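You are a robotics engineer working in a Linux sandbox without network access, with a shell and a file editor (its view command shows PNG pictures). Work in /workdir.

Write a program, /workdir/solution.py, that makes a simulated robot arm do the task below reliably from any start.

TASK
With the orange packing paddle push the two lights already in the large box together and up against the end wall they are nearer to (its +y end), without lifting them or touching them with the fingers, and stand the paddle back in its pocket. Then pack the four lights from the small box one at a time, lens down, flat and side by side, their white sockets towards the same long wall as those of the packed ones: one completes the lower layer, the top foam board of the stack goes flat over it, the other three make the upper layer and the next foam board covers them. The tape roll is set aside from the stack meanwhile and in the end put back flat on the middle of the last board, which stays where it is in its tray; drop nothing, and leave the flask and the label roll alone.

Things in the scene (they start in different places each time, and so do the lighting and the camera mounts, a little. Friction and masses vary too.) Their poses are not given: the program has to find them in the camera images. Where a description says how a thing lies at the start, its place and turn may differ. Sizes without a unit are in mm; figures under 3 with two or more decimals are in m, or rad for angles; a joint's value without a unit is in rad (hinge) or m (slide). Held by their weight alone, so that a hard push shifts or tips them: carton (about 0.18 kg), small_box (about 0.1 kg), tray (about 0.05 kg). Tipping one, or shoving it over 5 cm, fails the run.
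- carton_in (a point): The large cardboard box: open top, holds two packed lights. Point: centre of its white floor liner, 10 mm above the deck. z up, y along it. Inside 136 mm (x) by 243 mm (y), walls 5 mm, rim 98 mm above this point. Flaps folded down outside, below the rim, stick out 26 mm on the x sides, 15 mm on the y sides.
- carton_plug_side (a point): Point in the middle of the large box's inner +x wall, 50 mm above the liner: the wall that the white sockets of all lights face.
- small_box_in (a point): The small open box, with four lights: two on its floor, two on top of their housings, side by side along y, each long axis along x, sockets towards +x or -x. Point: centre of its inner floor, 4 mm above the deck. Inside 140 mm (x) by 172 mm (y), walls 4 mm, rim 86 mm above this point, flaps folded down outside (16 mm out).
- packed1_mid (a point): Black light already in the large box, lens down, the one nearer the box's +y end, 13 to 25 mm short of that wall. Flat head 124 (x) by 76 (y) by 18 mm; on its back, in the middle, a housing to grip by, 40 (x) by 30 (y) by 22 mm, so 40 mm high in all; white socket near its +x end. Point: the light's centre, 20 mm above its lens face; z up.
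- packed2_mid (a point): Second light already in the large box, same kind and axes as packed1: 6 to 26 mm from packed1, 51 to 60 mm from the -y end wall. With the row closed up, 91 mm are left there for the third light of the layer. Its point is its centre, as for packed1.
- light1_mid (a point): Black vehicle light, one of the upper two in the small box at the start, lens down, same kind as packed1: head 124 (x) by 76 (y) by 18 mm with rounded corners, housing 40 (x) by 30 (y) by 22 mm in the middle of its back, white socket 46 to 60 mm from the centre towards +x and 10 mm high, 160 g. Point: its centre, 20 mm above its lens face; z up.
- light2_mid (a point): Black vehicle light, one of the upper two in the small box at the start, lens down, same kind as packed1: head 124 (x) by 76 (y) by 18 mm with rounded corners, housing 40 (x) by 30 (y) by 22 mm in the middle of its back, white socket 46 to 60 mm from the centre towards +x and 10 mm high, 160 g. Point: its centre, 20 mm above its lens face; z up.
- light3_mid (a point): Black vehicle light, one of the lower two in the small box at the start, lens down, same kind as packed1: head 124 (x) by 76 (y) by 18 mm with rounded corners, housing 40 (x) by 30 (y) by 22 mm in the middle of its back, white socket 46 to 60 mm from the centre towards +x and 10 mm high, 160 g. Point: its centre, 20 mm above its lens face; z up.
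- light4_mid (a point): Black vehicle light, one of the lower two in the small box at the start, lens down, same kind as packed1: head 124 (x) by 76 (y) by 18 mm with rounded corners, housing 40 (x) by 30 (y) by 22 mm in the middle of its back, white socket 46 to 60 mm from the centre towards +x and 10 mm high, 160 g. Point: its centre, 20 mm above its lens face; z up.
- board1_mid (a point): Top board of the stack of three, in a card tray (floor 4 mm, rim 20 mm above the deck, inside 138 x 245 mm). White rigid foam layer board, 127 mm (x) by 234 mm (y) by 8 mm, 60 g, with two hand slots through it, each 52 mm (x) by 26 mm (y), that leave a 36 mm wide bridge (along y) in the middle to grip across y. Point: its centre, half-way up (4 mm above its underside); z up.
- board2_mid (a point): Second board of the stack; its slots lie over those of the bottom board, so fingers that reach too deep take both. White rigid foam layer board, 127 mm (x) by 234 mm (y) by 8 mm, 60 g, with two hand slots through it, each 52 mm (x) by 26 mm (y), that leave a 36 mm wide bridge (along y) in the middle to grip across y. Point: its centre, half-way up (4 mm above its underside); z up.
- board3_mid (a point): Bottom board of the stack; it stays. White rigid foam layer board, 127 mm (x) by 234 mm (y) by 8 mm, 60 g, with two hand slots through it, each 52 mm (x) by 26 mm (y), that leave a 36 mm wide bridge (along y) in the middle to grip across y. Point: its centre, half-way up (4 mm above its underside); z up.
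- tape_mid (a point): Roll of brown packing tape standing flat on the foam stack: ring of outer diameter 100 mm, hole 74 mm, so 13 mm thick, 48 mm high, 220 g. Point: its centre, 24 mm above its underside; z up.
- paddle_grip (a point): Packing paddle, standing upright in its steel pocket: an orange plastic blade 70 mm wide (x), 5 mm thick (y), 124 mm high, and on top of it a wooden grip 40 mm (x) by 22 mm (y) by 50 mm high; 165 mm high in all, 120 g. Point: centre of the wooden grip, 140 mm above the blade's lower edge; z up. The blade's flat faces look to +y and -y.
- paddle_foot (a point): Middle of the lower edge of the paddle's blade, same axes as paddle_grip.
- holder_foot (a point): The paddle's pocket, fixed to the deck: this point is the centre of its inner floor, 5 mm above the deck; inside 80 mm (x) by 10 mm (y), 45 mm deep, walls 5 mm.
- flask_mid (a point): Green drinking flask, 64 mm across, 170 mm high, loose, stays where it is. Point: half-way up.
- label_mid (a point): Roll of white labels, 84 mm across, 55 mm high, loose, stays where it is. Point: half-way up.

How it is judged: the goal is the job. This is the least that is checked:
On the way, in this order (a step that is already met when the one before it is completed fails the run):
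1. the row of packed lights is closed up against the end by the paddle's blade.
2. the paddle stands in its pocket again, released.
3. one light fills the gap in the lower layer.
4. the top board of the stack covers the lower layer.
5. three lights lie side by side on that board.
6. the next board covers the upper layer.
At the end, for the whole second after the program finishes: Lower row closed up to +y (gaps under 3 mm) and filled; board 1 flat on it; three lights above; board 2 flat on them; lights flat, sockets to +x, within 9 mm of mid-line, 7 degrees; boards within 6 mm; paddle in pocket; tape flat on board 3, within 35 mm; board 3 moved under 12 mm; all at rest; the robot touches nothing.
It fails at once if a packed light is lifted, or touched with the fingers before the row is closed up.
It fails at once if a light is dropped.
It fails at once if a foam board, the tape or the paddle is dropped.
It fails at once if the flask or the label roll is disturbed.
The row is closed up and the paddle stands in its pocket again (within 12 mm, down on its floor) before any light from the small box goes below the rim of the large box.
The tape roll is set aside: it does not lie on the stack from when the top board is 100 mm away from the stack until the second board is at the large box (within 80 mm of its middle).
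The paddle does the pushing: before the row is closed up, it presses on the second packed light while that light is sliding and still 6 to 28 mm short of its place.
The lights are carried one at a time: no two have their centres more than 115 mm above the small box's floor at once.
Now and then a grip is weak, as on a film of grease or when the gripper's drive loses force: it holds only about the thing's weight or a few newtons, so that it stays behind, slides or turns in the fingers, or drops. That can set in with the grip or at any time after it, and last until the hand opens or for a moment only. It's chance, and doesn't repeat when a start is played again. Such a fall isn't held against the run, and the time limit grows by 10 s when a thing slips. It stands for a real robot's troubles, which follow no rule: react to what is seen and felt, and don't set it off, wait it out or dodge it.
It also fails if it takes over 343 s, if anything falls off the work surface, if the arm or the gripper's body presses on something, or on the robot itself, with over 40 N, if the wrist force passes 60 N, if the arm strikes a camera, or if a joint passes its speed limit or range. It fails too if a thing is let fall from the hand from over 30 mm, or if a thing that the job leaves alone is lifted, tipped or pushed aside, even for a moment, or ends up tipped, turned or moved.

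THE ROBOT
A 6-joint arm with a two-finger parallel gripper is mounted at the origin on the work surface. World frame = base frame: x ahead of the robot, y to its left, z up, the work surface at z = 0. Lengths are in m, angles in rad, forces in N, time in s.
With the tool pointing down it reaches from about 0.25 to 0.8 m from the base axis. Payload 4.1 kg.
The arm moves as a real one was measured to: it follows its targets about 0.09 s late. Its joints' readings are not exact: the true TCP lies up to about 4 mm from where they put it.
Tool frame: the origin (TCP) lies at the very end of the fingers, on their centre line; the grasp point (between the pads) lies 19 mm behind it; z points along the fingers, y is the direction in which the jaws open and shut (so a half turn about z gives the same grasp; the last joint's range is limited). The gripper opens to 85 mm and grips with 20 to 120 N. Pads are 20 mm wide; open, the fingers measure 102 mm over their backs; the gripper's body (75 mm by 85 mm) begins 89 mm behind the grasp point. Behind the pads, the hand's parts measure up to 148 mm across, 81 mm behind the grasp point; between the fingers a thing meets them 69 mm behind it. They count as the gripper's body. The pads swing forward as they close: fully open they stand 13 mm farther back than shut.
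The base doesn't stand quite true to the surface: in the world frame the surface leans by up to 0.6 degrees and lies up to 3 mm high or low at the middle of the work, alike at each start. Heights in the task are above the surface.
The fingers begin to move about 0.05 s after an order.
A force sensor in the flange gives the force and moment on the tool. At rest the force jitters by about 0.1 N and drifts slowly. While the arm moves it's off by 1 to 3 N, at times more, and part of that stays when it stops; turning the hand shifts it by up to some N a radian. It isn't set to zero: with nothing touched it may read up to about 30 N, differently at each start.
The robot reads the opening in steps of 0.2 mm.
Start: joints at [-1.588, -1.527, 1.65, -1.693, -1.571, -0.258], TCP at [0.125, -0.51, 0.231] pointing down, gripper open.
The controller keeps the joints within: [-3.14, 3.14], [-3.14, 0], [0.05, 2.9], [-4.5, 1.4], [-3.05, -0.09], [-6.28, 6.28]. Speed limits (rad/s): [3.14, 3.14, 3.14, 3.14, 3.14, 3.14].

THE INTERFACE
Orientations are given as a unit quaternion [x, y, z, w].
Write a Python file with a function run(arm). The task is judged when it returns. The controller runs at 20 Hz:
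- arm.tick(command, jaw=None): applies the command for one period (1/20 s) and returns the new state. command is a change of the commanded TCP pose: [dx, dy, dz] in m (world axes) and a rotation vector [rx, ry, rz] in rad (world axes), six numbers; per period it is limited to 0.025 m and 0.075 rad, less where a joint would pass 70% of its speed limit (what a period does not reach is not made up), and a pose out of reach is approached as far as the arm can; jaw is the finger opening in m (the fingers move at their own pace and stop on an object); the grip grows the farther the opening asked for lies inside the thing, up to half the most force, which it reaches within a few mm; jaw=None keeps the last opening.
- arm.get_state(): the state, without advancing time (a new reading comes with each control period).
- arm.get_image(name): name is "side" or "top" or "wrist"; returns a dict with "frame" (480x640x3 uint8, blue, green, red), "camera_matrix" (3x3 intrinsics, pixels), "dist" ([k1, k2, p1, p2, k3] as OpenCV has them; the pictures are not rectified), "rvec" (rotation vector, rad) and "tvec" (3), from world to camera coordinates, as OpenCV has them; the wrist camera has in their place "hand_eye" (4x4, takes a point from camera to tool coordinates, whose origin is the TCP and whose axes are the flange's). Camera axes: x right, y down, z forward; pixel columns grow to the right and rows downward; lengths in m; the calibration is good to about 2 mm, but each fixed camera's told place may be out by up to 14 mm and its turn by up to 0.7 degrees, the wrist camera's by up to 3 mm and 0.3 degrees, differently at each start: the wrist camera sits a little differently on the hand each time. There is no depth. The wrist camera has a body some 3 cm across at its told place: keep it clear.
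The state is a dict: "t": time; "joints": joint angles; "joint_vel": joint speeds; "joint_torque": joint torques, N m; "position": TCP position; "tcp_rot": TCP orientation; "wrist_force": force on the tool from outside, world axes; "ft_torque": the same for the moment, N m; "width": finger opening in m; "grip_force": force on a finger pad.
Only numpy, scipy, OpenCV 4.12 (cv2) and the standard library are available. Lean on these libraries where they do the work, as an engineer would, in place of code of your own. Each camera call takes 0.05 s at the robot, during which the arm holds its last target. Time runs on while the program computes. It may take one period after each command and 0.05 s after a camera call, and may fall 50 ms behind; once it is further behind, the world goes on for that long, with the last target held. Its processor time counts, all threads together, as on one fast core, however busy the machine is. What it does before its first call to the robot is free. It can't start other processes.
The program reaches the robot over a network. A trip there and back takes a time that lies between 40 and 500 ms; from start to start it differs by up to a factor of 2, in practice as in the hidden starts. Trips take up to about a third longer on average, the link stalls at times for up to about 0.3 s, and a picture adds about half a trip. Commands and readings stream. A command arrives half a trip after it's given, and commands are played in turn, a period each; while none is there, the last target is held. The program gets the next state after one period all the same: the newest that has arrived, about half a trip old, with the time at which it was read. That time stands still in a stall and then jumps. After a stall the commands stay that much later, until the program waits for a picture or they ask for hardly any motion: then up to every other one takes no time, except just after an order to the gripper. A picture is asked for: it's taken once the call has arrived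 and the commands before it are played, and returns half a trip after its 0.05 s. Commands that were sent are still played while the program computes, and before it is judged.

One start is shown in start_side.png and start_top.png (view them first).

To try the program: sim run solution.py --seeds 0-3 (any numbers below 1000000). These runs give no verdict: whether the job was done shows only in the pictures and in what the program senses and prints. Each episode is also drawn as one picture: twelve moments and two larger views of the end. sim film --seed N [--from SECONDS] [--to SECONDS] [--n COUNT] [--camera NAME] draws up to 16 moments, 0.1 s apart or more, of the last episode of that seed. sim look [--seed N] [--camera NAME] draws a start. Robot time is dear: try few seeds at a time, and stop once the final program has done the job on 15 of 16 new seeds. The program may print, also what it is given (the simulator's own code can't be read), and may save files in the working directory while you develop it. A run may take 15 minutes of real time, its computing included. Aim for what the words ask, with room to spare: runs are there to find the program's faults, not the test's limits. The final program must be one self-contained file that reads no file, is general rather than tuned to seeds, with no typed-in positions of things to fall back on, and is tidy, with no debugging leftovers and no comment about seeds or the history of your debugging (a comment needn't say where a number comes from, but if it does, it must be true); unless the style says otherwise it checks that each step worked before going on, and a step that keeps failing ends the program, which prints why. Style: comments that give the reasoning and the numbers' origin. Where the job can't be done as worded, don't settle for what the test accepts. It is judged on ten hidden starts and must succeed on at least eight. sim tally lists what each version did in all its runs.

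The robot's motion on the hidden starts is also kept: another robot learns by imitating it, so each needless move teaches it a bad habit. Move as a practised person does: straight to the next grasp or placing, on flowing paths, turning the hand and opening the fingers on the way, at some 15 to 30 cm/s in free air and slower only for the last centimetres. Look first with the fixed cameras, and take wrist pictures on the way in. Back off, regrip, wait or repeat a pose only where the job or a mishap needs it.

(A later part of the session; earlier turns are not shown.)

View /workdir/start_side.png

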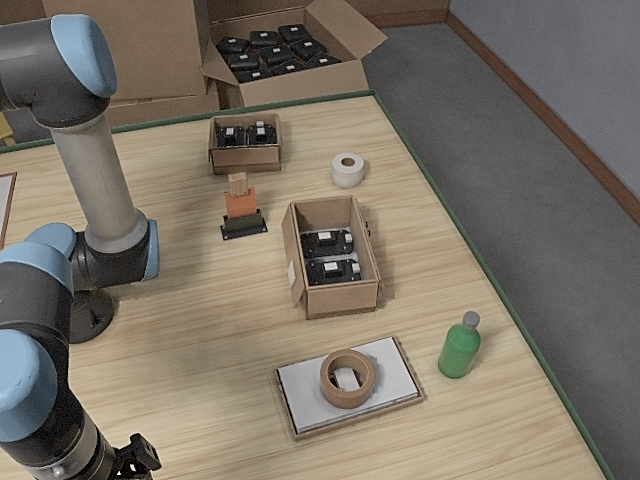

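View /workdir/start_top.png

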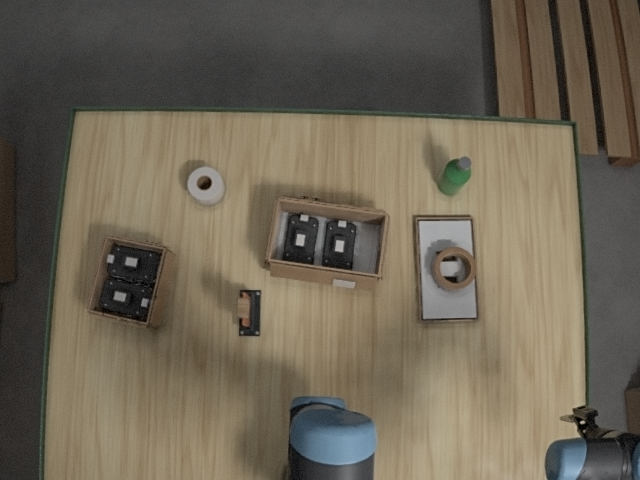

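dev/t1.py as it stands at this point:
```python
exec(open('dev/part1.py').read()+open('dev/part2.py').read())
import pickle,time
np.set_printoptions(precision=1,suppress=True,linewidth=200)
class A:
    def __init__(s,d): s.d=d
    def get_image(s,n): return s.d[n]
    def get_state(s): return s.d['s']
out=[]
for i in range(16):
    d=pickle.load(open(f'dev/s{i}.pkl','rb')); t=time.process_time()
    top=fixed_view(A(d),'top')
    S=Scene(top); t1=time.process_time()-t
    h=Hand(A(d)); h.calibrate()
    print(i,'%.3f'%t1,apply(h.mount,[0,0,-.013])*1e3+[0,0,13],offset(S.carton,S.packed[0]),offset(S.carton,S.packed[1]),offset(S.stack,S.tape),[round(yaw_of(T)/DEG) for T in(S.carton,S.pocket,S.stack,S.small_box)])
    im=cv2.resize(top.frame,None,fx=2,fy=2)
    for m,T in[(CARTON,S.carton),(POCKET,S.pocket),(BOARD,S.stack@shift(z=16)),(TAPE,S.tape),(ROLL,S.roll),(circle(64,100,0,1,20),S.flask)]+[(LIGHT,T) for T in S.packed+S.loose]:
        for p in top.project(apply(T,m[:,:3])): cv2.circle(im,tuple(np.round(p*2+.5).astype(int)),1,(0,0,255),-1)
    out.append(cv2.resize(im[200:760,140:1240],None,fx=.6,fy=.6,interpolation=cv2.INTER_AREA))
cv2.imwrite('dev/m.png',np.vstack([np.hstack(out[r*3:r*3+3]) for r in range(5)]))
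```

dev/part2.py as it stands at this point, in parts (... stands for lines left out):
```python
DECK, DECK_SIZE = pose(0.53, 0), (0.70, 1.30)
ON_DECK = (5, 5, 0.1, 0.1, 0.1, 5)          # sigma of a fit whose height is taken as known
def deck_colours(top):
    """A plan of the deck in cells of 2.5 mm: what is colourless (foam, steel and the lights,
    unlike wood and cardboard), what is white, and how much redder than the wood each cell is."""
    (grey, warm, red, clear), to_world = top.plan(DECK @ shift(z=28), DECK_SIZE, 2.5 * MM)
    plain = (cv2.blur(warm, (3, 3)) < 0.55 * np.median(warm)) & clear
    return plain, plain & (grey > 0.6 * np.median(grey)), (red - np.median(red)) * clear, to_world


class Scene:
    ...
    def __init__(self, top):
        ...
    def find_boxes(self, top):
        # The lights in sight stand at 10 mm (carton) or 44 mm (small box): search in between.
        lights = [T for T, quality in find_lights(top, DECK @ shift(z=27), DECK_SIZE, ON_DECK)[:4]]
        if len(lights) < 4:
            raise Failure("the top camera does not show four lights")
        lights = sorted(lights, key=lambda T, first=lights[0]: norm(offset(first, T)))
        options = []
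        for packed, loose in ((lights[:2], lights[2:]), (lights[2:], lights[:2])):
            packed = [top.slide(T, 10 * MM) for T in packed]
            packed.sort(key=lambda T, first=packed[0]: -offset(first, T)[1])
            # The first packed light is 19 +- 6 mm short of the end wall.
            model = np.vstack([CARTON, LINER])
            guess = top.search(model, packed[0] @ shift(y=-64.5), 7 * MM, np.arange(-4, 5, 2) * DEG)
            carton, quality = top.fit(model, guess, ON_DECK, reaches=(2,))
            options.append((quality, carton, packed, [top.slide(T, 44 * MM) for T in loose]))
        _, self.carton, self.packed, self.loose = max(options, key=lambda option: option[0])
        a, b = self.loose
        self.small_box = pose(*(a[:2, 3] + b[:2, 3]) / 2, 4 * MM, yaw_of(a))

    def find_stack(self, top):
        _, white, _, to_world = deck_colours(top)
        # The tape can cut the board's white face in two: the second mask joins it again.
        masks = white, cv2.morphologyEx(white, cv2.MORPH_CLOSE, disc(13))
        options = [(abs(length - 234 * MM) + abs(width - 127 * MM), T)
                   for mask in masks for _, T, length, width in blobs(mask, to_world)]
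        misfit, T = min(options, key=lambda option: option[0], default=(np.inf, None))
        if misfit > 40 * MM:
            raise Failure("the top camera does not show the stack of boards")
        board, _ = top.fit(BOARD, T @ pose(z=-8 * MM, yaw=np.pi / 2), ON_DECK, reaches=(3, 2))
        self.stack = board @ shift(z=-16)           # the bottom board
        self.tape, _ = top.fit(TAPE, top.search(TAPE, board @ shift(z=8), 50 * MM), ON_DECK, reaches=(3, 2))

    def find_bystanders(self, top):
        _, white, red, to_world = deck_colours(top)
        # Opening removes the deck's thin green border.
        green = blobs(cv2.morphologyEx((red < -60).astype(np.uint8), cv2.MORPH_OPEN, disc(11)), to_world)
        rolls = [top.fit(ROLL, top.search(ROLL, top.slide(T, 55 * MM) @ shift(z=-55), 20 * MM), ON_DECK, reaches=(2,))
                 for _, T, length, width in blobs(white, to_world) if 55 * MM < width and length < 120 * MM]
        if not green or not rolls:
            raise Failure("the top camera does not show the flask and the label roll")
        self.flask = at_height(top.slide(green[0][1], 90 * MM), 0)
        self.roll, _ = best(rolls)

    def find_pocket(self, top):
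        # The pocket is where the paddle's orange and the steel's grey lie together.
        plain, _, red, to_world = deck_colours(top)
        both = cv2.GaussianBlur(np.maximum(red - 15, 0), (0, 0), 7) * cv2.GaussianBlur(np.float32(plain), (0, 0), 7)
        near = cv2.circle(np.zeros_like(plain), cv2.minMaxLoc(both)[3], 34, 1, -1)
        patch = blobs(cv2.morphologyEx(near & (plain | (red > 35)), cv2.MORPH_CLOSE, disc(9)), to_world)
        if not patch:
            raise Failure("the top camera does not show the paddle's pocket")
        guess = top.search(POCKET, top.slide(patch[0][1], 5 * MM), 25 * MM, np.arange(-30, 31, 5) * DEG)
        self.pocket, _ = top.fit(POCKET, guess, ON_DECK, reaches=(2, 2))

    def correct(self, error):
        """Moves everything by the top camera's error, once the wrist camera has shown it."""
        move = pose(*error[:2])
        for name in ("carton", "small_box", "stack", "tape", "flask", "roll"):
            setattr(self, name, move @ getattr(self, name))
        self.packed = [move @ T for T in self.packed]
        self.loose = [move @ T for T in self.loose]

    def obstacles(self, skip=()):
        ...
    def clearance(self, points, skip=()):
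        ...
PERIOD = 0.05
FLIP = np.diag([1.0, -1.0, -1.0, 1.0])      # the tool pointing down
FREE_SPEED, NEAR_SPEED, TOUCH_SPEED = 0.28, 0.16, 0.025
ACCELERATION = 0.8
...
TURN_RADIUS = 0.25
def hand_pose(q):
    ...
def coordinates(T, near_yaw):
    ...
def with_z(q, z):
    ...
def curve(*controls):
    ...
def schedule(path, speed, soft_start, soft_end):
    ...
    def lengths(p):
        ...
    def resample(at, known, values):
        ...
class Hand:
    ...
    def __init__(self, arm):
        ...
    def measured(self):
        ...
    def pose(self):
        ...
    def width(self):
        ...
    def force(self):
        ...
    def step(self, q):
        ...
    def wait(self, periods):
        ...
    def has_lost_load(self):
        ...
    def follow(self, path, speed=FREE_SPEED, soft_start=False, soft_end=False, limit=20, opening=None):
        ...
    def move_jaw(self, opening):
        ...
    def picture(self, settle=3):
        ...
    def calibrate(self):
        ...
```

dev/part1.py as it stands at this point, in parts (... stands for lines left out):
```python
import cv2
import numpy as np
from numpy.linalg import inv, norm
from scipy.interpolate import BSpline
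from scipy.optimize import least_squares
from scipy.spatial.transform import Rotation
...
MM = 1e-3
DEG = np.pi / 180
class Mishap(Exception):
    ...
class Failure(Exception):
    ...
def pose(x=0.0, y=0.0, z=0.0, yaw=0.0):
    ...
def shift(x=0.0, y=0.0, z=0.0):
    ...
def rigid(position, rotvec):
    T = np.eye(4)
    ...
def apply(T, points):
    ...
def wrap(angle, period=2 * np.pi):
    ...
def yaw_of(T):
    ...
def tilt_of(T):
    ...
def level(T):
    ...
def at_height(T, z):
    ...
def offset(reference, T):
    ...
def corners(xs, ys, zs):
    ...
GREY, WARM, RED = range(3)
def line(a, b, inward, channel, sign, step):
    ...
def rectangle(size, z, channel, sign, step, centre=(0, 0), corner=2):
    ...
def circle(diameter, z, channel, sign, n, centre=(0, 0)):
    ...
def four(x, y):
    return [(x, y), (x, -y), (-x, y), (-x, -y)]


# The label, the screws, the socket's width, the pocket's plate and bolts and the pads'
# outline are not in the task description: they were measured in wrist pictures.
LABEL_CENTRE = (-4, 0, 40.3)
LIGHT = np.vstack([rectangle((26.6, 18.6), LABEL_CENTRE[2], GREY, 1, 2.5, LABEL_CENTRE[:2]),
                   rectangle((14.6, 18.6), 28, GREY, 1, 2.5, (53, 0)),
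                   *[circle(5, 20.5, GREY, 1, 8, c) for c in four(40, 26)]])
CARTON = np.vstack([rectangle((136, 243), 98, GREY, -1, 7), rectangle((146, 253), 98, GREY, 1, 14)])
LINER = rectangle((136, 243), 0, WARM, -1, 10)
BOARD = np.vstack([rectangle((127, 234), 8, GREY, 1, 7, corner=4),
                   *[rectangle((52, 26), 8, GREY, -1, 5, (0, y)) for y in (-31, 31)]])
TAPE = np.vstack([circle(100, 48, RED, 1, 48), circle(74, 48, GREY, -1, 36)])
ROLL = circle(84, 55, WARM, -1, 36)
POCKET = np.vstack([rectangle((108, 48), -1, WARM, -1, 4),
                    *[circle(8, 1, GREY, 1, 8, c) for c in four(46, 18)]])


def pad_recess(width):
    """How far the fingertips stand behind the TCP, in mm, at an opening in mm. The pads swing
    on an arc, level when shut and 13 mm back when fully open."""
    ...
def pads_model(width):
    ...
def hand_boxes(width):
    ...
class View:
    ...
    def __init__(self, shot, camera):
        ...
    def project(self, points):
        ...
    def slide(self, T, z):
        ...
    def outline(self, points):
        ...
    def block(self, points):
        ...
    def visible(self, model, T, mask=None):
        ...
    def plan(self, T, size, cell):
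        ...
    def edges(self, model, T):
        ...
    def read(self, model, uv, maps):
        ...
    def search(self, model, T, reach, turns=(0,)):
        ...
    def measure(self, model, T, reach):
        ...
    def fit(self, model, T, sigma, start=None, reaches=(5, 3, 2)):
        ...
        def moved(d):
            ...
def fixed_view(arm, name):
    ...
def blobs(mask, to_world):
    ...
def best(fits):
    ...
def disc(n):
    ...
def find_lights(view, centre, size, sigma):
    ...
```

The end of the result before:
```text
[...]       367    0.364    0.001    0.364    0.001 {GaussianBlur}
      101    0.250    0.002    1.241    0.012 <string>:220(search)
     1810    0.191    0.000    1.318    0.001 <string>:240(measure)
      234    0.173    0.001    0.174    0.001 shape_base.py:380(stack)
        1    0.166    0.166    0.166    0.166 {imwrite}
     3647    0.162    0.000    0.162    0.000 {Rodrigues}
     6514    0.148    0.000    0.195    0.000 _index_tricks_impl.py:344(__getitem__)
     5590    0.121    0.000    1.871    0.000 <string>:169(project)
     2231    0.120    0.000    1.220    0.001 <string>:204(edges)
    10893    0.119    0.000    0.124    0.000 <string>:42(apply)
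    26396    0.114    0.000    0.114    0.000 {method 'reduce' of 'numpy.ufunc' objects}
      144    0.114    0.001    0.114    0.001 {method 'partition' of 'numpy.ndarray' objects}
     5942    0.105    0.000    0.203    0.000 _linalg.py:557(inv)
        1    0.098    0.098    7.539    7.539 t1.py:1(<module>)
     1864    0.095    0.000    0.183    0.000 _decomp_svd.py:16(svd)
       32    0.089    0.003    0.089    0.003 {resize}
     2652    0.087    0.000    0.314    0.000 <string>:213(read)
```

```bash
cd /workdir; python3 - <<'E'
s=open('dev/part2.py').read()
a=s.index('        options = []\n        for packed'); b=s.index('        a, b = self.loose')
s=s[:a]+'''        pairs = []
        for pair in (lights[:2], lights[2:]):
            pair.sort(key=lambda T, first=pair[0]: -offset(first, T)[1])
            # Beyond the second light the carton shows its white liner, the small box cardboard.
            (_, warm, _, _), _ = top.plan(pair[1] @ shift(10, -65, -15), (60 * MM, 24 * MM), 3 * MM)
            pairs.append((np.median(warm), pair))
        (_, packed), (_, loose) = sorted(pairs, key=lambda pair: pair[0])
        self.packed, self.loose = [top.slide(T, 10 * MM) for T in packed], [top.slide(T, 44 * MM) for T in loose]
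        # The first packed light is 19 +- 6 mm short of the end wall.
        model = np.vstack([CARTON, LINER])
        guess = top.search(model, self.packed[0] @ shift(y=-64.5), 7 * MM, np.arange(-4, 5, 2) * DEG)
        self.carton, _ = top.fit(model, guess, ON_DECK, reaches=(2,))
'''+s[b:]
open('dev/part2.py','w').write(s)
E
cat > dev/t2.py <<'E'
exec(open('dev/t1.py').read().split('out=[]')[0])
out=[]
for i in range(16):
    d=pickle.load(open(f'dev/s{i}.pkl','rb'))
    top=fixed_view(A(d),'top'); S=Scene(top)
    u,v=top.project([S.pocket[:3,3]])[0].astype(int)
    ims=[top.frame,cv2.cvtColor(np.clip(top.maps[1]*2.5,0,255).astype(np.uint8),cv2.COLOR_GRAY2BGR)]
    o=[]
    for f in ims:
        im=cv2.resize(f[v-40:v+40,u-25:u+25],None,fx=5,fy=5,interpolation=cv2.INTER_CUBIC)
        for p in top.project(apply(S.pocket,POCKET[:,:3])): cv2.circle(im,tuple(np.round((p-[u-25,v-40])*5+2).astype(int)),1,(0,0,255),-1)
        o.append(im)
    out.append(np.hstack(o))
cv2.imwrite('dev/m.png',np.vstack([np.hstack(out[r*4:r*4+4]) for r in range(4)]))
E
python3 dev/t2.py
```

View /workdir/dev/m.png

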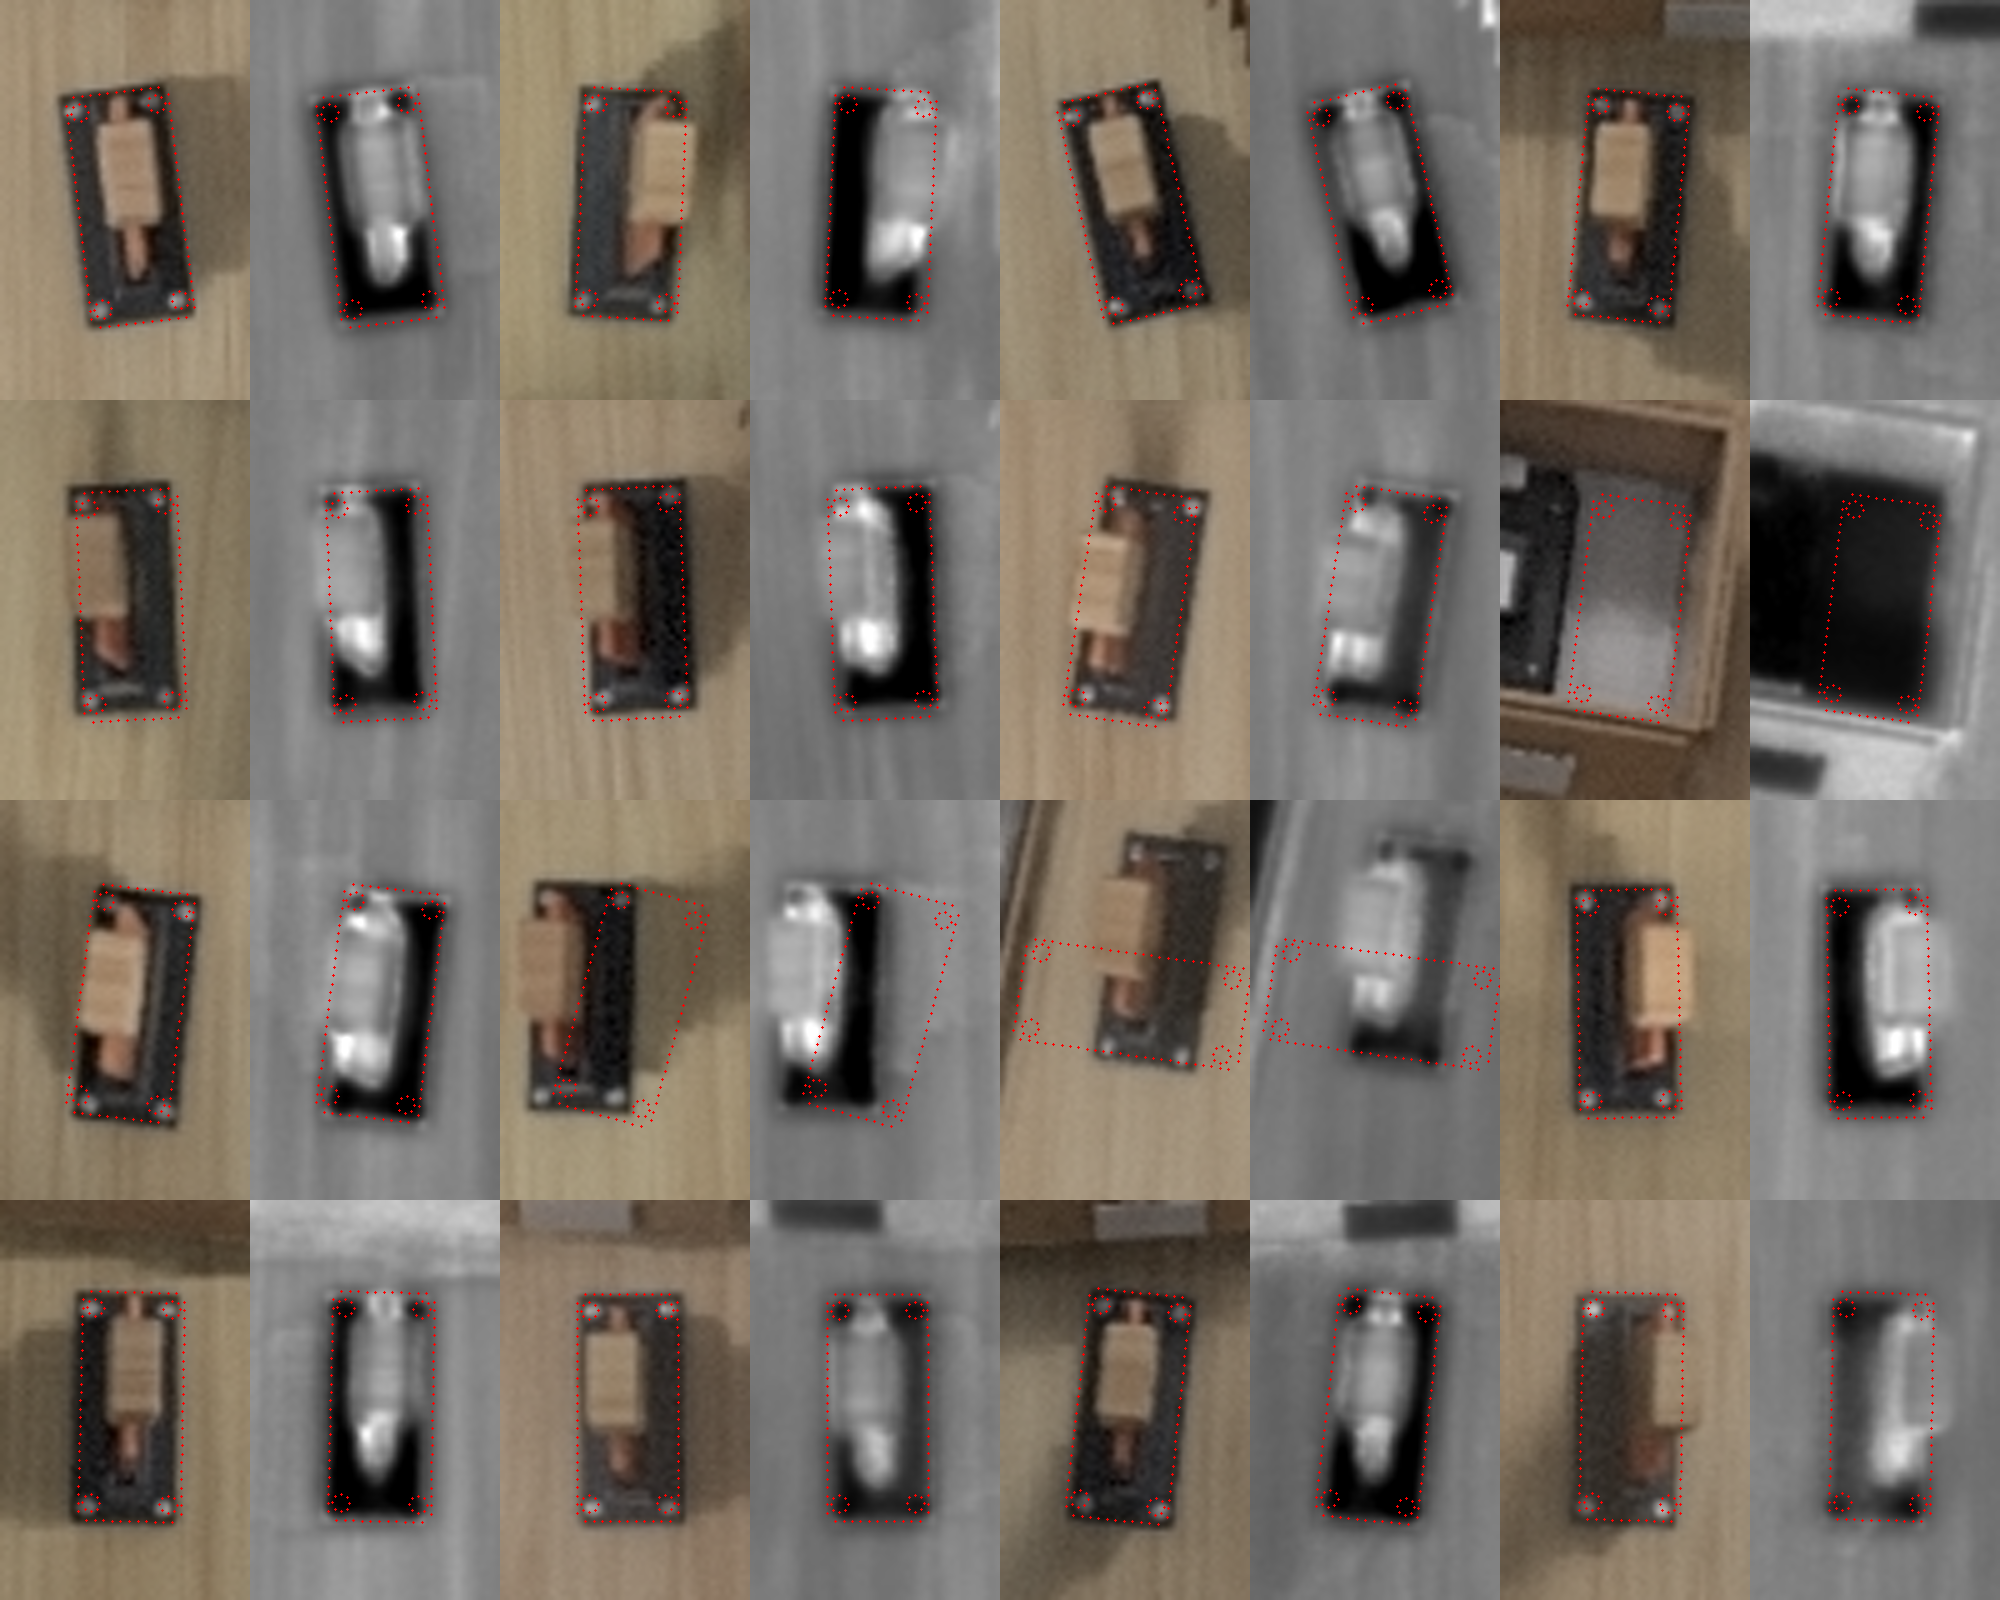

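```bash
cd /workdir; python3 - <<'E'
s=open('dev/part2.py').read()
s=s.replace('''            (_, warm, _, _), _ = top.plan(pair[1] @ shift(10, -65, -15), (60 * MM, 24 * MM), 3 * MM)''','''            beyond = pair[0] @ shift(10, offset(*pair)[1] - 65, -15)
            (_, warm, _, _), _ = top.plan(beyond, (80 * MM, 24 * MM), 3 * MM)''')
a=s.index('        # The pocket is where'); b=s.index('    def correct(')
s=s[:a]+'''        # The pocket is where the paddle's orange and the dark steel lie together.
        (grey, _, red, clear), to_world = top.plan(DECK @ shift(z=5), DECK_SIZE, 2.5 * MM)
        dark = np.maximum(0.65 * np.median(grey) - grey, 0) * clear
        orange = np.maximum(red - np.median(red) - 15, 0) * clear
        both = cv2.GaussianBlur(orange, (0, 0), 7) * cv2.GaussianBlur(dark, (0, 0), 7)
        near = pose(*to_world @ [*cv2.minMaxLoc(both)[3], 1])
        guess = top.search(POCKET, near, 40 * MM, np.arange(-90, 90, 9) * DEG)
        guess = top.search(POCKET, guess, 8 * MM, np.arange(-9, 10, 3) * DEG)
        self.pocket, quality = top.fit(POCKET, guess, ON_DECK, reaches=(2, 2))
        if quality < 0.4:
            raise Failure("the top camera does not show the paddle's pocket")

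'''+s[b:]
s=s.replace('''    """A plan of the deck in cells of 2.5 mm: what is colourless (foam, steel and the lights,
    unlike wood and cardboard), what is white, and how much redder than the wood each cell is."""''','''    """A plan of the deck in cells of 2.5 mm: what is white (bright and, unlike wood and
    cardboard, not warm in colour), and how much redder than the wood each cell is."""''')
s=s.replace('''    plain = (cv2.blur(warm, (3, 3)) < 0.55 * np.median(warm)) & clear
    return plain, plain & (grey > 0.6 * np.median(grey)), (red''','''    white = (cv2.blur(warm, (3, 3)) < 0.55 * np.median(warm)) & (grey > 0.6 * np.median(grey)) & clear
    return white, (red''')
s=s.replace("_, white, _, to_world = deck","white, _, to_world = deck").replace("_, white, red, to_world = deck","white, red, to_world = deck")
open('dev/part2.py','w').write(s)
s=open('dev/part1.py').read()
s=s.replace("rectangle((108, 48), -1, WARM, -1, 4)","rectangle((108, 48), -1, GREY, -1, 3)").replace("circle(8, 1, GREY, 1, 8, c)","circle(8, 1, GREY, 1, 6, c)")
open('dev/part1.py','w').write(s)
E
python3 dev/t1.py
cat > dev/part3.py <<'E'


# ---------------------------------------------------------------------------------------
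# The job

RIM = 98                # the carton's rim above its liner, mm
TRIES = 4
# Sigmas of the fits, in mm and degrees: for a first sight, and for a thing seen before.
FIRST_SIGHT = (5, 5, 3, 0.4, 0.4, 3)
SEEN_BEFORE = (3, 3, 0.3, 0.1, 0.1, 1)
IN_HAND = (3, 3, 3, 4, 4, 2)


class Kind:
    """A kind of thing to carry: its edges, its size, the hand's pose on it, and the opening
    of the fingers around it and on it, in mm."""

    def __init__(self, name, model, size, grip, opening, width):
        self.name, self.model, self.size, self.grip = name, model, size, grip @ FLIP
        self.opening, self.width = opening, width

    def box(self, top=None):
        x, y, z = self.size
        return corners((-x / 2, x / 2), (-y / 2, y / 2), (0, z if top is None else top))

    def underside(self):
        x, y = (np.linspace(-side / 2, side / 2, 2 + side // 25) for side in self.size[:2])
        return corners(x, y, (0,))


# A light is gripped across the housing's 40 mm: with the jaws along y the hand's links would
# not fit between the end wall and the middle of the light next to it.
A_LIGHT = Kind("light", LIGHT, (124, 76, 40), pose(z=23 * MM, yaw=np.pi / 2), 54, 40)
# On the bridge the fingertips stand 1 mm behind the TCP: they reach 5 mm into the 8 mm board.
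A_BOARD = Kind("board", BOARD, (127, 234, 8), shift(z=2), 54, 36)
# The roll is wider than the hand opens, so its wall is pinched.
A_TAPE = Kind("tape", TAPE, (100, 100, 48), shift(0, 43.5, 20), 38, 14)
A_PADDLE = Kind("paddle", None, (70, 22, 165), shift(z=124), 48, 22)


def hand_points(width):
    """Points on the outside of the fingers, the links and the wrist camera, in tool axes."""
    return np.vstack([corners((-11, 11), (-width / 2 - 8, 0, width / 2 + 8), (0,)),
                      corners((-20, 20), (-width / 2 - 35, -25, 0, 25, width / 2 + 35), (-50,)),
                      corners((-20, 20), (-74, -50, 50, 74), (-90,)), corners((-40, 40), (-25, 0, 25), (-105,)),
                      corners((64, 94), (0, 30), (-172,))])


class Job:
    def __init__(self, arm):
        self.arm, self.hand = arm, Hand(arm)
        top = fixed_view(arm, "top")
        self.hand.calibrate()
        self.scene = Scene(top)
        self.load = None            # the kind in the hand
        self.in_hand = None         # its pose in tool axes

    # -- moving ---------------------------------------------------------------------------

    def body(self, q):
        points = hand_points(self.hand.jaw / MM)
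        if self.load is not None:
            points = np.vstack([points, apply(self.in_hand, self.load.underside())])
        return apply(hand_pose(q), points)

    def aim(self, tool, near_yaw=None):
        """Hand coordinates for a tool pose, turning the short way unless that winds the wrist up."""
        q = coordinates(tool, self.hand.q[3] if near_yaw is None else near_yaw)
        if abs(q[3]) > 1.45 * np.pi:
            q[3] -= np.sign(q[3]) * 2 * np.pi
        return q

    def aim_load(self, T):
        return self.aim(T @ inv(self.in_hand))

    def least_turn(self, tools, near_yaw=None):
        near_yaw = self.hand.q[3] if near_yaw is None else near_yaw
        # The second term breaks a tie in favour of the middle of the wrist's range.
        return min((self.aim(T, near_yaw) for T in tools), key=lambda q: abs(q[3] - near_yaw) + 0.3 * abs(q[3]))

    def grasp_pose(self, kind, T, near_yaw=None):
        return self.least_turn([T @ kind.grip @ pose(yaw=turn) for turn in (0, np.pi)], near_yaw)

    def travel(self, goal, clear_height, opening=None):
        """Straight up until the hand or its load is at clear_height, then in one arc to the
        goal, no higher than the things on the way demand."""
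        hand = self.hand
        below = hand.q[2] - self.body(hand.q)[:, 2].min()
        leave = with_z(hand.q, max(hand.q[2], clear_height + below))
        skip = () if self.load is None else (self.load.name,)
        distance = max(norm((goal - leave)[:2]), MM)
        options = []
        for cut, rise in [(cut, rise) for rise in range(0, 200, 15) for cut in (0.16, 0.08)]:
            height = max(leave[2] + 25 * MM, goal[2] + 5 * MM) + rise * MM
            a, b = with_z(leave, height), with_z(goal, height)
            share = min(cut / distance, 0.45)
            arc = curve(leave, a, a + share * (b - a), b - share * (b - a), b, goal)
            room = self.scene.clearance(np.vstack([self.body(q) for q in arc[8:-8:4]]), skip).min()
            options.append((arc, room - 0.04 * rise))
            if room > 14:
                break
        hand.follow(best(options)[0], soft_start=self.load is not None,
                    opening=None if opening is None else (opening, leave[2]))

    def descend(self, goal, lined_up, limit=15, via=()):
        """Down to the goal, right above it from the TCP height lined_up on."""
        first = via[0] if via else goal
        lined_up = min(lined_up, self.hand.q[2])
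        over = with_z(first, (self.hand.q[2] + lined_up) / 2)
        path = [curve(self.hand.q, over, with_z(first, lined_up))]
        path.append(curve(path[0][-1], *via, goal))
        self.hand.follow(np.vstack(path), NEAR_SPEED, soft_end=True, limit=limit)

    def grip(self, kind, T):
        hand = self.hand
        hand.move_jaw(kind.width - 8)
        hand.wait(1)
        print("grip", kind.name, round(hand.width(), 1), round(hand.state["grip_force"], 1))
        if abs(hand.width() - kind.width) > 3:
            raise Mishap(f"the fingers closed to {hand.width():.0f} mm, not on the {kind.name}")
        hand.held_width, self.load, self.in_hand = hand.width(), kind, inv(hand.pose()) @ T

    def release(self, opening):
        self.hand.held_width, self.load = None, None
        self.hand.move_jaw(opening)

    # -- looking --------------------------------------------------------------------------

    def locate(self, view, model, T, sigma, reach=0, turns=(0,), mask=None):
        """The model fitted near T; reach (mm) and turns (degrees) say how far to search first."""
        start = T
        if reach:
            start = view.search(view.visible(model, T, mask), T, reach * MM, np.multiply(turns, DEG))
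        return view.fit(view.visible(model, start, mask), start, sigma)

    def inside(self, view):
        """The part of the picture that shows the inside of the carton."""
        return view.outline(apply(self.scene.carton, corners((-68, 68), (-121.5, 121.5), (RIM,))))

    def block_load(self, view):
        view.block(apply(self.hand.pose() @ self.in_hand, self.load.box() * [1.04, 1.04, 1]))

    def track_carton(self, view):
        carton, quality = view.fit(view.visible(CARTON, self.scene.carton), self.scene.carton, SEEN_BEFORE, reaches=(4, 3, 2))
        note("carton", self.scene.carton, carton, quality)
        if quality > 0.5:
            self.scene.carton = carton

    def check_load(self, view):
        expected = self.hand.pose() @ self.in_hand
        seen, quality = self.locate(view, self.load.model, expected, IN_HAND)
        note("in hand", expected, seen, quality)

    # -- the paddle -----------------------------------------------------------------------

    def take_paddle(self):
        scene, hand = self.scene, self.hand
        self.travel(self.grasp_pose(A_PADDLE, scene.pocket @ shift(z=68), 0), 0, A_PADDLE.opening)
        view = hand.picture()
        guess = view.search(POCKET, scene.pocket, 35 * MM, np.arange(-6, 7, 3) * DEG)
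        view.block(apply(guess, corners((-22, 22), (-13, 13), (115, 165))))
        pocket, quality = self.locate(view, POCKET, guess, FIRST_SIGHT, 6, (-2, 0, 2))
        note("pocket", scene.pocket, pocket, quality)
        scene.correct(pocket[:3, 3] - scene.pocket[:3, 3])
        scene.pocket = level(pocket)
        self.descend(self.grasp_pose(A_PADDLE, scene.pocket), pocket[2, 3] + 170 * MM)
        self.grip(A_PADDLE, scene.pocket)
        hand.picture(0)

    def paddle_at(self, x, y, z, frame):
        return self.least_turn([level(frame @ shift(x, y, z)) @ pose(yaw=turn) @ inv(self.in_hand) for turn in (0, np.pi)])

    def see_row(self, view, expected):
        scene, inside = self.scene, self.inside(view)
        row = [self.locate(view, LIGHT, at_height(T, (scene.carton @ shift(*offset(scene.carton, T)[:2]))[2, 3]), (5, 5, 0.3, 0.2, 0.2, 3), 12, (-4, 0, 4), inside) for T in expected]
        for T, q in row:
            note("packed", scene.carton, T, q)
        scene.packed = [T for T, _ in row]
        first, second = (offset(scene.carton, T)[1] for T in scene.packed)
        return 121.5 - 38 - first, first - second - 76

    def push_row(self):
        scene, hand = self.scene, self.hand
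        self.travel(self.paddle_at(0, -92, RIM + 18, scene.carton), scene.pocket[2, 3] + 52 * MM)
        view = hand.picture()
        self.block_load(view)
        guess = view.search(view.visible(np.vstack([CARTON, LINER]), scene.carton), scene.carton, 20 * MM, np.arange(-3, 4, 1.5) * DEG)
        carton, quality = self.locate(view, CARTON, guess, FIRST_SIGHT, 4, (-1, 0, 1))
        note("carton first", scene.carton, carton, quality)
        move, scene.carton = carton @ inv(scene.carton), carton
        print("gaps", self.see_row(view, [move @ T for T in scene.packed]))
        x, y, _ = offset(carton, scene.packed[1])
        behind = y - 38 - 2.5 - 18
        end = 121.5 - 152 - 2.5 + 1
        self.descend(self.paddle_at(x, behind + 14, 5, carton), self.paddle_at(x, behind, RIM + 4, carton)[2],
                     via=[self.paddle_at(x, behind, 40, carton), self.paddle_at(x, behind, 5, carton)])
        hand.follow([self.paddle_at(x, end, 5, carton)], 0.05, soft_end=True, limit=15)
        for _ in range(TRIES):
            view = hand.picture()
            self.block_load(view)
            self.track_carton(view)
            gaps = self.see_row(view, [scene.carton @ shift(x, y) for y in (83.5, 7.5)])
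            print("gaps", gaps, hand.force())
            if max(gaps) < 1.5:
                break
            end += sum(gaps)
            hand.follow([self.paddle_at(x, end, 5, carton)], 0.03, limit=15)
        hand.follow(curve(hand.q, self.paddle_at(x, end - 8, 8, carton), self.paddle_at(x, end - 8, 30, carton)), NEAR_SPEED)

    def return_paddle(self):
        scene, hand = self.scene, self.hand
        self.travel(self.paddle_at(0, 0, 60, scene.pocket), scene.carton[2, 3] + (RIM + 8) * MM)
        hand.picture()
        self.descend(self.paddle_at(0, 0, 0.7, scene.pocket), self.paddle_at(0, 0, 50, scene.pocket)[2], limit=8)
        self.release(A_PADDLE.opening)
        hand.picture(0)
        self.clear_height = scene.pocket[2, 3] + 175 * MM

    # -- lights, boards and tape ----------------------------------------------------------

    def take_light(self, expected):
        scene, hand = self.scene, self.hand
        self.travel(self.grasp_pose(A_LIGHT, at_height(expected, 115 * MM)), self.clear_height, A_LIGHT.opening)
        view = hand.picture()
        found = find_lights(view, expected, (0.09, 0.08), FIRST_SIGHT)
        light, quality = found[0]
        note("light", expected, light, quality)
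        light = level(light)
        self.descend(self.grasp_pose(A_LIGHT, light), 110 * MM)
        self.grip(A_LIGHT, light)
        self.clear_height = 100 * MM
        return light

    def pack_light(self, y, z, entry_y):
        scene, hand = self.scene, self.hand
        self.travel(self.aim_load(level(scene.carton @ shift(0, entry_y, RIM + 18))), self.clear_height)
        view = hand.picture()
        self.check_load(view)
        self.block_load(view)
        self.track_carton(view)

        def at(y, z):
            return self.aim_load(level(scene.carton @ shift(0, y, z)))
        self.descend(at(y, z + 0.7), at(entry_y, RIM + 4)[2], via=[at(entry_y, z + 30), at(entry_y, z + 6)])
        self.release(48)
        view = hand.picture(0)
        self.track_carton(view)
        target = scene.carton @ shift(0, y, z)
        note("placed", target, *self.locate(view, LIGHT, target, IN_HAND, 8, (-4, 0, 4)))
        self.clear_height = scene.carton[2, 3] + (RIM + 5) * MM

    def take_board(self, layer):
        scene, hand = self.scene, self.hand
        expected = scene.stack @ shift(z=8 * layer)
        self.travel(self.grasp_pose(A_BOARD, expected @ shift(z=70)), self.clear_height, A_BOARD.opening)
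        view = hand.picture()
        board, quality = self.locate(view, BOARD, expected, FIRST_SIGHT, 8, (-2, 0, 2))
        note("board", expected, board, quality)
        board = level(board)
        scene.stack = board @ shift(z=-8 * layer)
        self.descend(self.grasp_pose(A_BOARD, board), board[2, 3] + 25 * MM)
        self.grip(A_BOARD, board)
        self.clear_height = scene.stack[2, 3] + 30 * MM

    def pack_board(self, z):
        scene, hand = self.scene, self.hand
        side = np.sign(offset(scene.carton, hand.pose())[1])
        turn = min((0, np.pi), key=lambda turn: abs(wrap(yaw_of(scene.carton @ pose(yaw=turn) @ inv(self.in_hand)) - yaw_of(scene.carton))))

        def at(y, z):
            return self.aim_load(level(scene.carton @ shift(0, y, z)) @ pose(yaw=turn))
        self.travel(at(35 * side, RIM + 25), self.clear_height)
        view = hand.picture()
        self.check_load(view)
        self.block_load(view)
        self.track_carton(view)
        self.descend(at(0, z + 1), at(0, RIM + 4)[2])
        self.release(48)
        view = hand.picture(0)
        self.track_carton(view)
        target = scene.carton @ shift(0, 0, z)
        note("placed", target, *self.locate(view, BOARD, target, IN_HAND, 5, (0,)))
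        self.clear_height = scene.carton[2, 3] + (RIM + 12) * MM

    def free_spot(self, near, radius):
        """The nearest place on the deck with room for a thing of that radius (mm) and the hand."""
        spots = np.array([(x, y, 0) for x in np.arange(0.2, 0.75, 0.015) for y in np.arange(-0.55, 0.555, 0.015)])
        reach = norm(spots, axis=1)
        room = np.minimum(self.scene.clearance(spots, ("tape",)) - radius - 30,
                          self.scene.clearance(spots + [0, 0, 0.075], ("tape",)) * 1.0 - 0 + 1000)
        tall = np.min([norm(spots[:, :2] - T[:2, 3], axis=1) for T in (self.scene.flask, self.scene.pocket)], axis=0)
        cost = norm(spots - near[:3, 3], axis=1) + (room < 0) + (tall < 0.18) + (reach < 0.35) + (reach > 0.72)
        return pose(*spots[cost.argmin()][:2], self.scene.stack[2, 3] - 4 * MM)

    def move_tape(self, target, on_stack):
        scene, hand = self.scene, self.hand
        yaw = self.grasp_pose(A_BOARD, scene.stack)[3] if on_stack else hand.q[3]

        def grasps(T):
            return [pose(*T[:3, 3], yaw + turn * DEG) @ pose(yaw=side) @ A_TAPE.grip @ pose(yaw=side)
                    for turn in (0, 30, -30, 60, -60, 90, -90) for side in (0, np.pi)]
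        costs = []
        for k, (a, b) in enumerate(zip(grasps(scene.tape), grasps(target))):
            points = np.vstack([apply(T, hand_points(A_TAPE.opening)[6:]) for T in (a, b)])
            costs.append(10 * max(0, 25 - scene.clearance(points, ("tape",)).min()) + 10 * (k // 2) + 50 * norm(a[:2, 3] - hand.q[:2]))
        choice = np.argmin(costs)
        self.travel(self.aim(grasps(scene.tape @ shift(z=70))[choice]), self.clear_height, A_TAPE.opening)
        view = hand.picture()
        if on_stack:
            board, quality = self.locate(view, BOARD, scene.stack @ shift(z=16), FIRST_SIGHT, 15, (-3, 0, 3))
            note("stack", scene.stack @ shift(z=16), board, quality)
            scene.stack = level(board) @ shift(z=-16)
            scene.tape = at_height(scene.tape, board[2, 3] + 8 * MM)
            target = at_height(target, scene.stack[2, 3] - 4 * MM)
        tape, quality = self.locate(view, TAPE, scene.tape, (5, 5, 0.3, 0.3, 0.3, 0.1), 15)
        note("tape", scene.tape, tape, quality)
        self.descend(self.aim(grasps(tape)[choice]), tape[2, 3] + 55 * MM)
        self.grip(A_TAPE, level(tape))
        goal = self.aim(grasps(target @ shift(z=0.5))[choice])
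        self.travel(with_z(goal, goal[2] + 35 * MM), tape[2, 3] + 12 * MM)
        self.check_load(hand.picture())
        self.descend(goal, 1)
        self.release(A_TAPE.opening)
        scene.tape = target
        note("placed", target, *self.locate(hand.picture(0), TAPE, target, IN_HAND, 5))
        self.clear_height = target[2, 3] + 56 * MM

    def run(self):
        scene = self.scene
        self.take_paddle()
        self.push_row()
        self.return_paddle()
        under = [self.take_light(scene.loose[0]) @ shift(z=-40)]
        y = offset(scene.carton, scene.packed[1])[1] - 77
        self.pack_light(y, 0, y - 6)
        self.move_tape(self.free_spot(scene.tape, 50), True)
        self.take_board(2)
        self.pack_board(40)
        under.append(self.take_light(scene.loose[1]) @ shift(z=-40))
        self.pack_light(80, 48, 76)
        self.take_light(under[0])
        self.pack_light(0.5, 48, -3)
        self.take_light(under[1])
        self.pack_light(-79.5, 48, -79.5)
        self.take_board(1)
        self.pack_board(88)
        self.move_tape(scene.stack @ shift(z=8), False)
        self.hand.follow([with_z(self.hand.q, 0.12)])


def note(name, a, b, quality):
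    d = inv(a) @ b
    print(name, np.round(d[:3, 3] / MM, 1), np.round(cv2.Rodrigues(d[:3, :3])[0].ravel() / DEG, 1), round(quality, 2))


def run(arm):
    Job(arm).run()
E
cat > dev/wrap.py <<'E'


import pickle as _pickle, traceback as _tb, builtins as _b
_LOG={'ticks':[],'pics':[],'fits':[],'text':[]}
class _Arm:
    def __init__(s,a): s.a=a
    def tick(s,c,jaw=None):
        st=s.a.tick(c,jaw); _LOG['ticks'].append((np.array(c),jaw,st)); return st
    def get_state(s): return s.a.get_state()
    def get_image(s,n):
        im=s.a.get_image(n); _LOG['pics'].append((n,im,s.a.get_state())); return im
_fit=View.fit
def _f(self,model,T,sigma,*a,**k):
    r=_fit(self,model,T,sigma,*a,**k)
    i=[j for j,p in enumerate(_LOG['pics']) if p[1]['frame'] is self.frame][0]
    _LOG['fits'].append((i,self.camera,model,T,r[0],r[1])); return r
View.fit=_f
_run=run
def run(arm):
    global print
    A=_Arm(arm)
    def print(*a):
        t='%6.1f #%d '%(arm.get_state()['t'],len(_LOG['pics'])-1)+' '.join(str(x) for x in a); _LOG['text'].append(t)
    try: _run(A)
    except Exception: print(_tb.format_exc())
    finally:
        key='%.0f'%(abs(_LOG['pics'][0][1]['tvec'][0])*1e6)
        _b.print('KEY',key)
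        _pickle.dump(_LOG,open('dev/log_%s.pkl'%key,'wb'))
        open('dev/log_%s.txt'%key,'w').write('\n'.join(_LOG['text'])+'\n')
E
cat > dev/go.sh <<'E'
#!/bin/bash
# usage: go.sh SEEDS [source]
cd /workdir
cat ${2:-dev/part1.py dev/part2.py dev/part3.py} dev/wrap.py > dev/run.py
sim run dev/run.py --seeds $1 > dev/out.txt 2>&1
python3 - <<'P'
import re,os
seed=None
for l in open('dev/out.txt'):
    m=re.match(r'seed (\d+):',l)
    if m: seed=m.group(1)
    m=re.search(r'KEY (\d+)',l)
    if m:
        for e in('pkl','txt'): os.rename('dev/log_%s.%s'%(m.group(1),e),'dev/L%s.%s'%(seed,e))
    elif 'printed' not in l: print(l,end='')
P
E
chmod +x dev/go.sh; time dev/go.sh 0; cat dev/L0.txt
```

```text
0 0.425 [ 2.4 -0.7  1.4] [-2.8 66.3  0. ] [ -1.7 -25.2   0. ] [ 6.2 24.7 24. ] [-7, 6, -94, -85]
1 0.338 [2.4 2.1 0.5] [-0.9 65.5  0. ] [  0.8 -25.8   0. ] [ 5.9 -1.2 24. ] [6, -6, 92, -92]
2 0.320 [ 3.1 -0.6 -0.3] [-2.5 67.6  0.3] [ -0.3 -28.2  -0.1] [ 1.7 20.1 24. ] [-6, 8, -95, -99]
3 0.337 [ 0.7 -0.2  1.7] [ 0.3 62.1  0. ] [ -1.1 -28.1   0. ] [ -0.9 -16.7  24. ] [1, -3, 97, -97]
4 0.364 [ 0.4  0.  -2.1] [-0.2 64.6  0. ] [ -1.6 -27.8   0. ] [ 5.8 -4.3 24. ] [-7, 7, 90, 82]
5 0.314 [-1.1 -0.7 -1.4] [-3.3 69.   0. ] [ -8.  153.6  -0. ] [-3.7 -7.3 24. ] [-101, -3, -100, -3]
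6 0.520 [ 1.2 -0.8  2.4] [-1.1 62.   0. ] [  0.6 -29.1  -0. ] [-1.7 -2.  24. ] [-1, -7, 98, 88]
7 0.436 [1.1 0.6 1. ] [-1.6 65.1  0. ] [ -0.2 -27.9   0. ] [-7.6 -8.2 24. ] [-3, 9, -107, -83]
8 0.525 [1.6 1.1 1. ] [ 6.2 58.6 -0. ] [  7.3 143.8  -0. ] [-2.5 22.2 24. ] [87, -5, -93, 2]
9 0.478 [ 1.  -1.2  0.6] [ 0.4 67.5  0. ] [  1.  -27.5   0. ] [ 9.2 17.3 24. ] [4, -4, -101, -81]
10 0.472 [ 2.8  2.  -1.3] [ 1.4 63.4  0. ] [ -0.8 -27.3   0. ] [ 2.2  5.4 24. ] [-5, -7, -100, -81]
11 0.424 [ 3.2 -0.9 -0.8] [ 8.8 64.4 -0. ] [ 13.8 152.   -0. ] [ 7.4 19.5 24. ] [85, 3, -91, -7]
12 0.337 [0.1 0.3 1.8] [ 0.9 70.   0.1] [  0.9 -24.3  -0. ] [-5.5 23.8 24. ] [-5, -1, -100, 82]
13 0.399 [ 0.9 -1.8  1.4] [-0.5 68.8  0.1] [  0.1 -29.2  -0. ] [ -1.3 -30.1  24. ] [-3, 0, 108, -101]
14 0.392 [ 2.2 -0.7  0.6] [-5.5 58.7 -0.2] [ -8.5 146.6  -0.3] [-10.9  10.2  24. ] [-87, -4, -106, 6]
15 0.455 [0.7 2.7 2.2] [ 0.1 64.3 -0.4] [ -0.2 -27.9   0.2] [  2.6 -14.1  24. ] [-6, -1, -93, -94]
seed 0: ran (9.74 s, 0.28 s of it while the program computed)
  peaks (forces smoothed over 0.04 s; joint_speed as a share of its limit): {'wrist_N': 23.8, 'joint_speed': 0.25}
seed 0 drawn, picture: /workdir/pics/film_19_0.png
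1 run
   3.6 #2 pocket [-5.7 -2.9  6.2] [-0.  -0.   1.1] 0.99
   4.9 #2 grip paddle 19.4 60.5
   7.1 #4 carton first [-4.2  3.  -1.3] [-0.1 -0.1  1. ] 0.77
   7.2 #4 packed [-1.8 66.2  0.1] [0.1 0.  0.2] 0.94
   7.2 #4 packed [ -0.8 -25.5   0.1] [0.1 0.  0.6] 1.0
   7.2 #4 gaps (np.float64(17.25712151414801), np.float64(15.745927859687825))
   8.4 #4 Traceback (most recent call last):
  File "/workdir/dev/run.py", line 978, in run
    try: _run(A)
         ~~~~^^^
  File "/workdir/dev/run.py", line 954, in run
    Job(arm).run()
    ~~~~~~~~~~~~^^
  File "/workdir/dev/run.py", line 928, in run
    self.push_row()
    ~~~~~~~~~~~~~^^
  File "/workdir/dev/run.py", line 792, in push_row
    self.descend(self.paddle_at(x, behind + 14, 5, carton), self.paddle_at(x, behind, RIM + 4, carton)[2],
    ~~~~~~~~~~~~^^^^^^^^^^^^^^^^^^^^^^^^^^^^^^^^^^^^^^^^^^^^^^^^^^^^^^^^^^^^^^^^^^^^^^^^^^^^^^^^^^^^^^^^^^
                 via=[self.paddle_at(x, behind, 40, carton), self.paddle_at(x, behind, 5, carton)])
                 ^^^^^^^^^^^^^^^^^^^^^^^^^^^^^^^^^^^^^^^^^^^^^^^^^^^^^^^^^^^^^^^^^^^^^^^^^^^^^^^^^^
  File "/workdir/dev/run.py", line 709, in descend
    self.hand.follow(np.vstack(path), NEAR_SPEED, soft_end=True, limit=limit)
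    ~~~~~~~~~~~~~~~~^^^^^^^^^^^^^^^^^^^^^^^^^^^^^^^^^^^^^^^^^^^^^^^^^^^^^^^^^
  File "/workdir/dev/run.py", line 558, in follow
    raise Mishap("the hand ran into something")
program.Mishap: the hand ran into something


real	0m35.104s
user	0m0.085s
sys	0m0.033s
```

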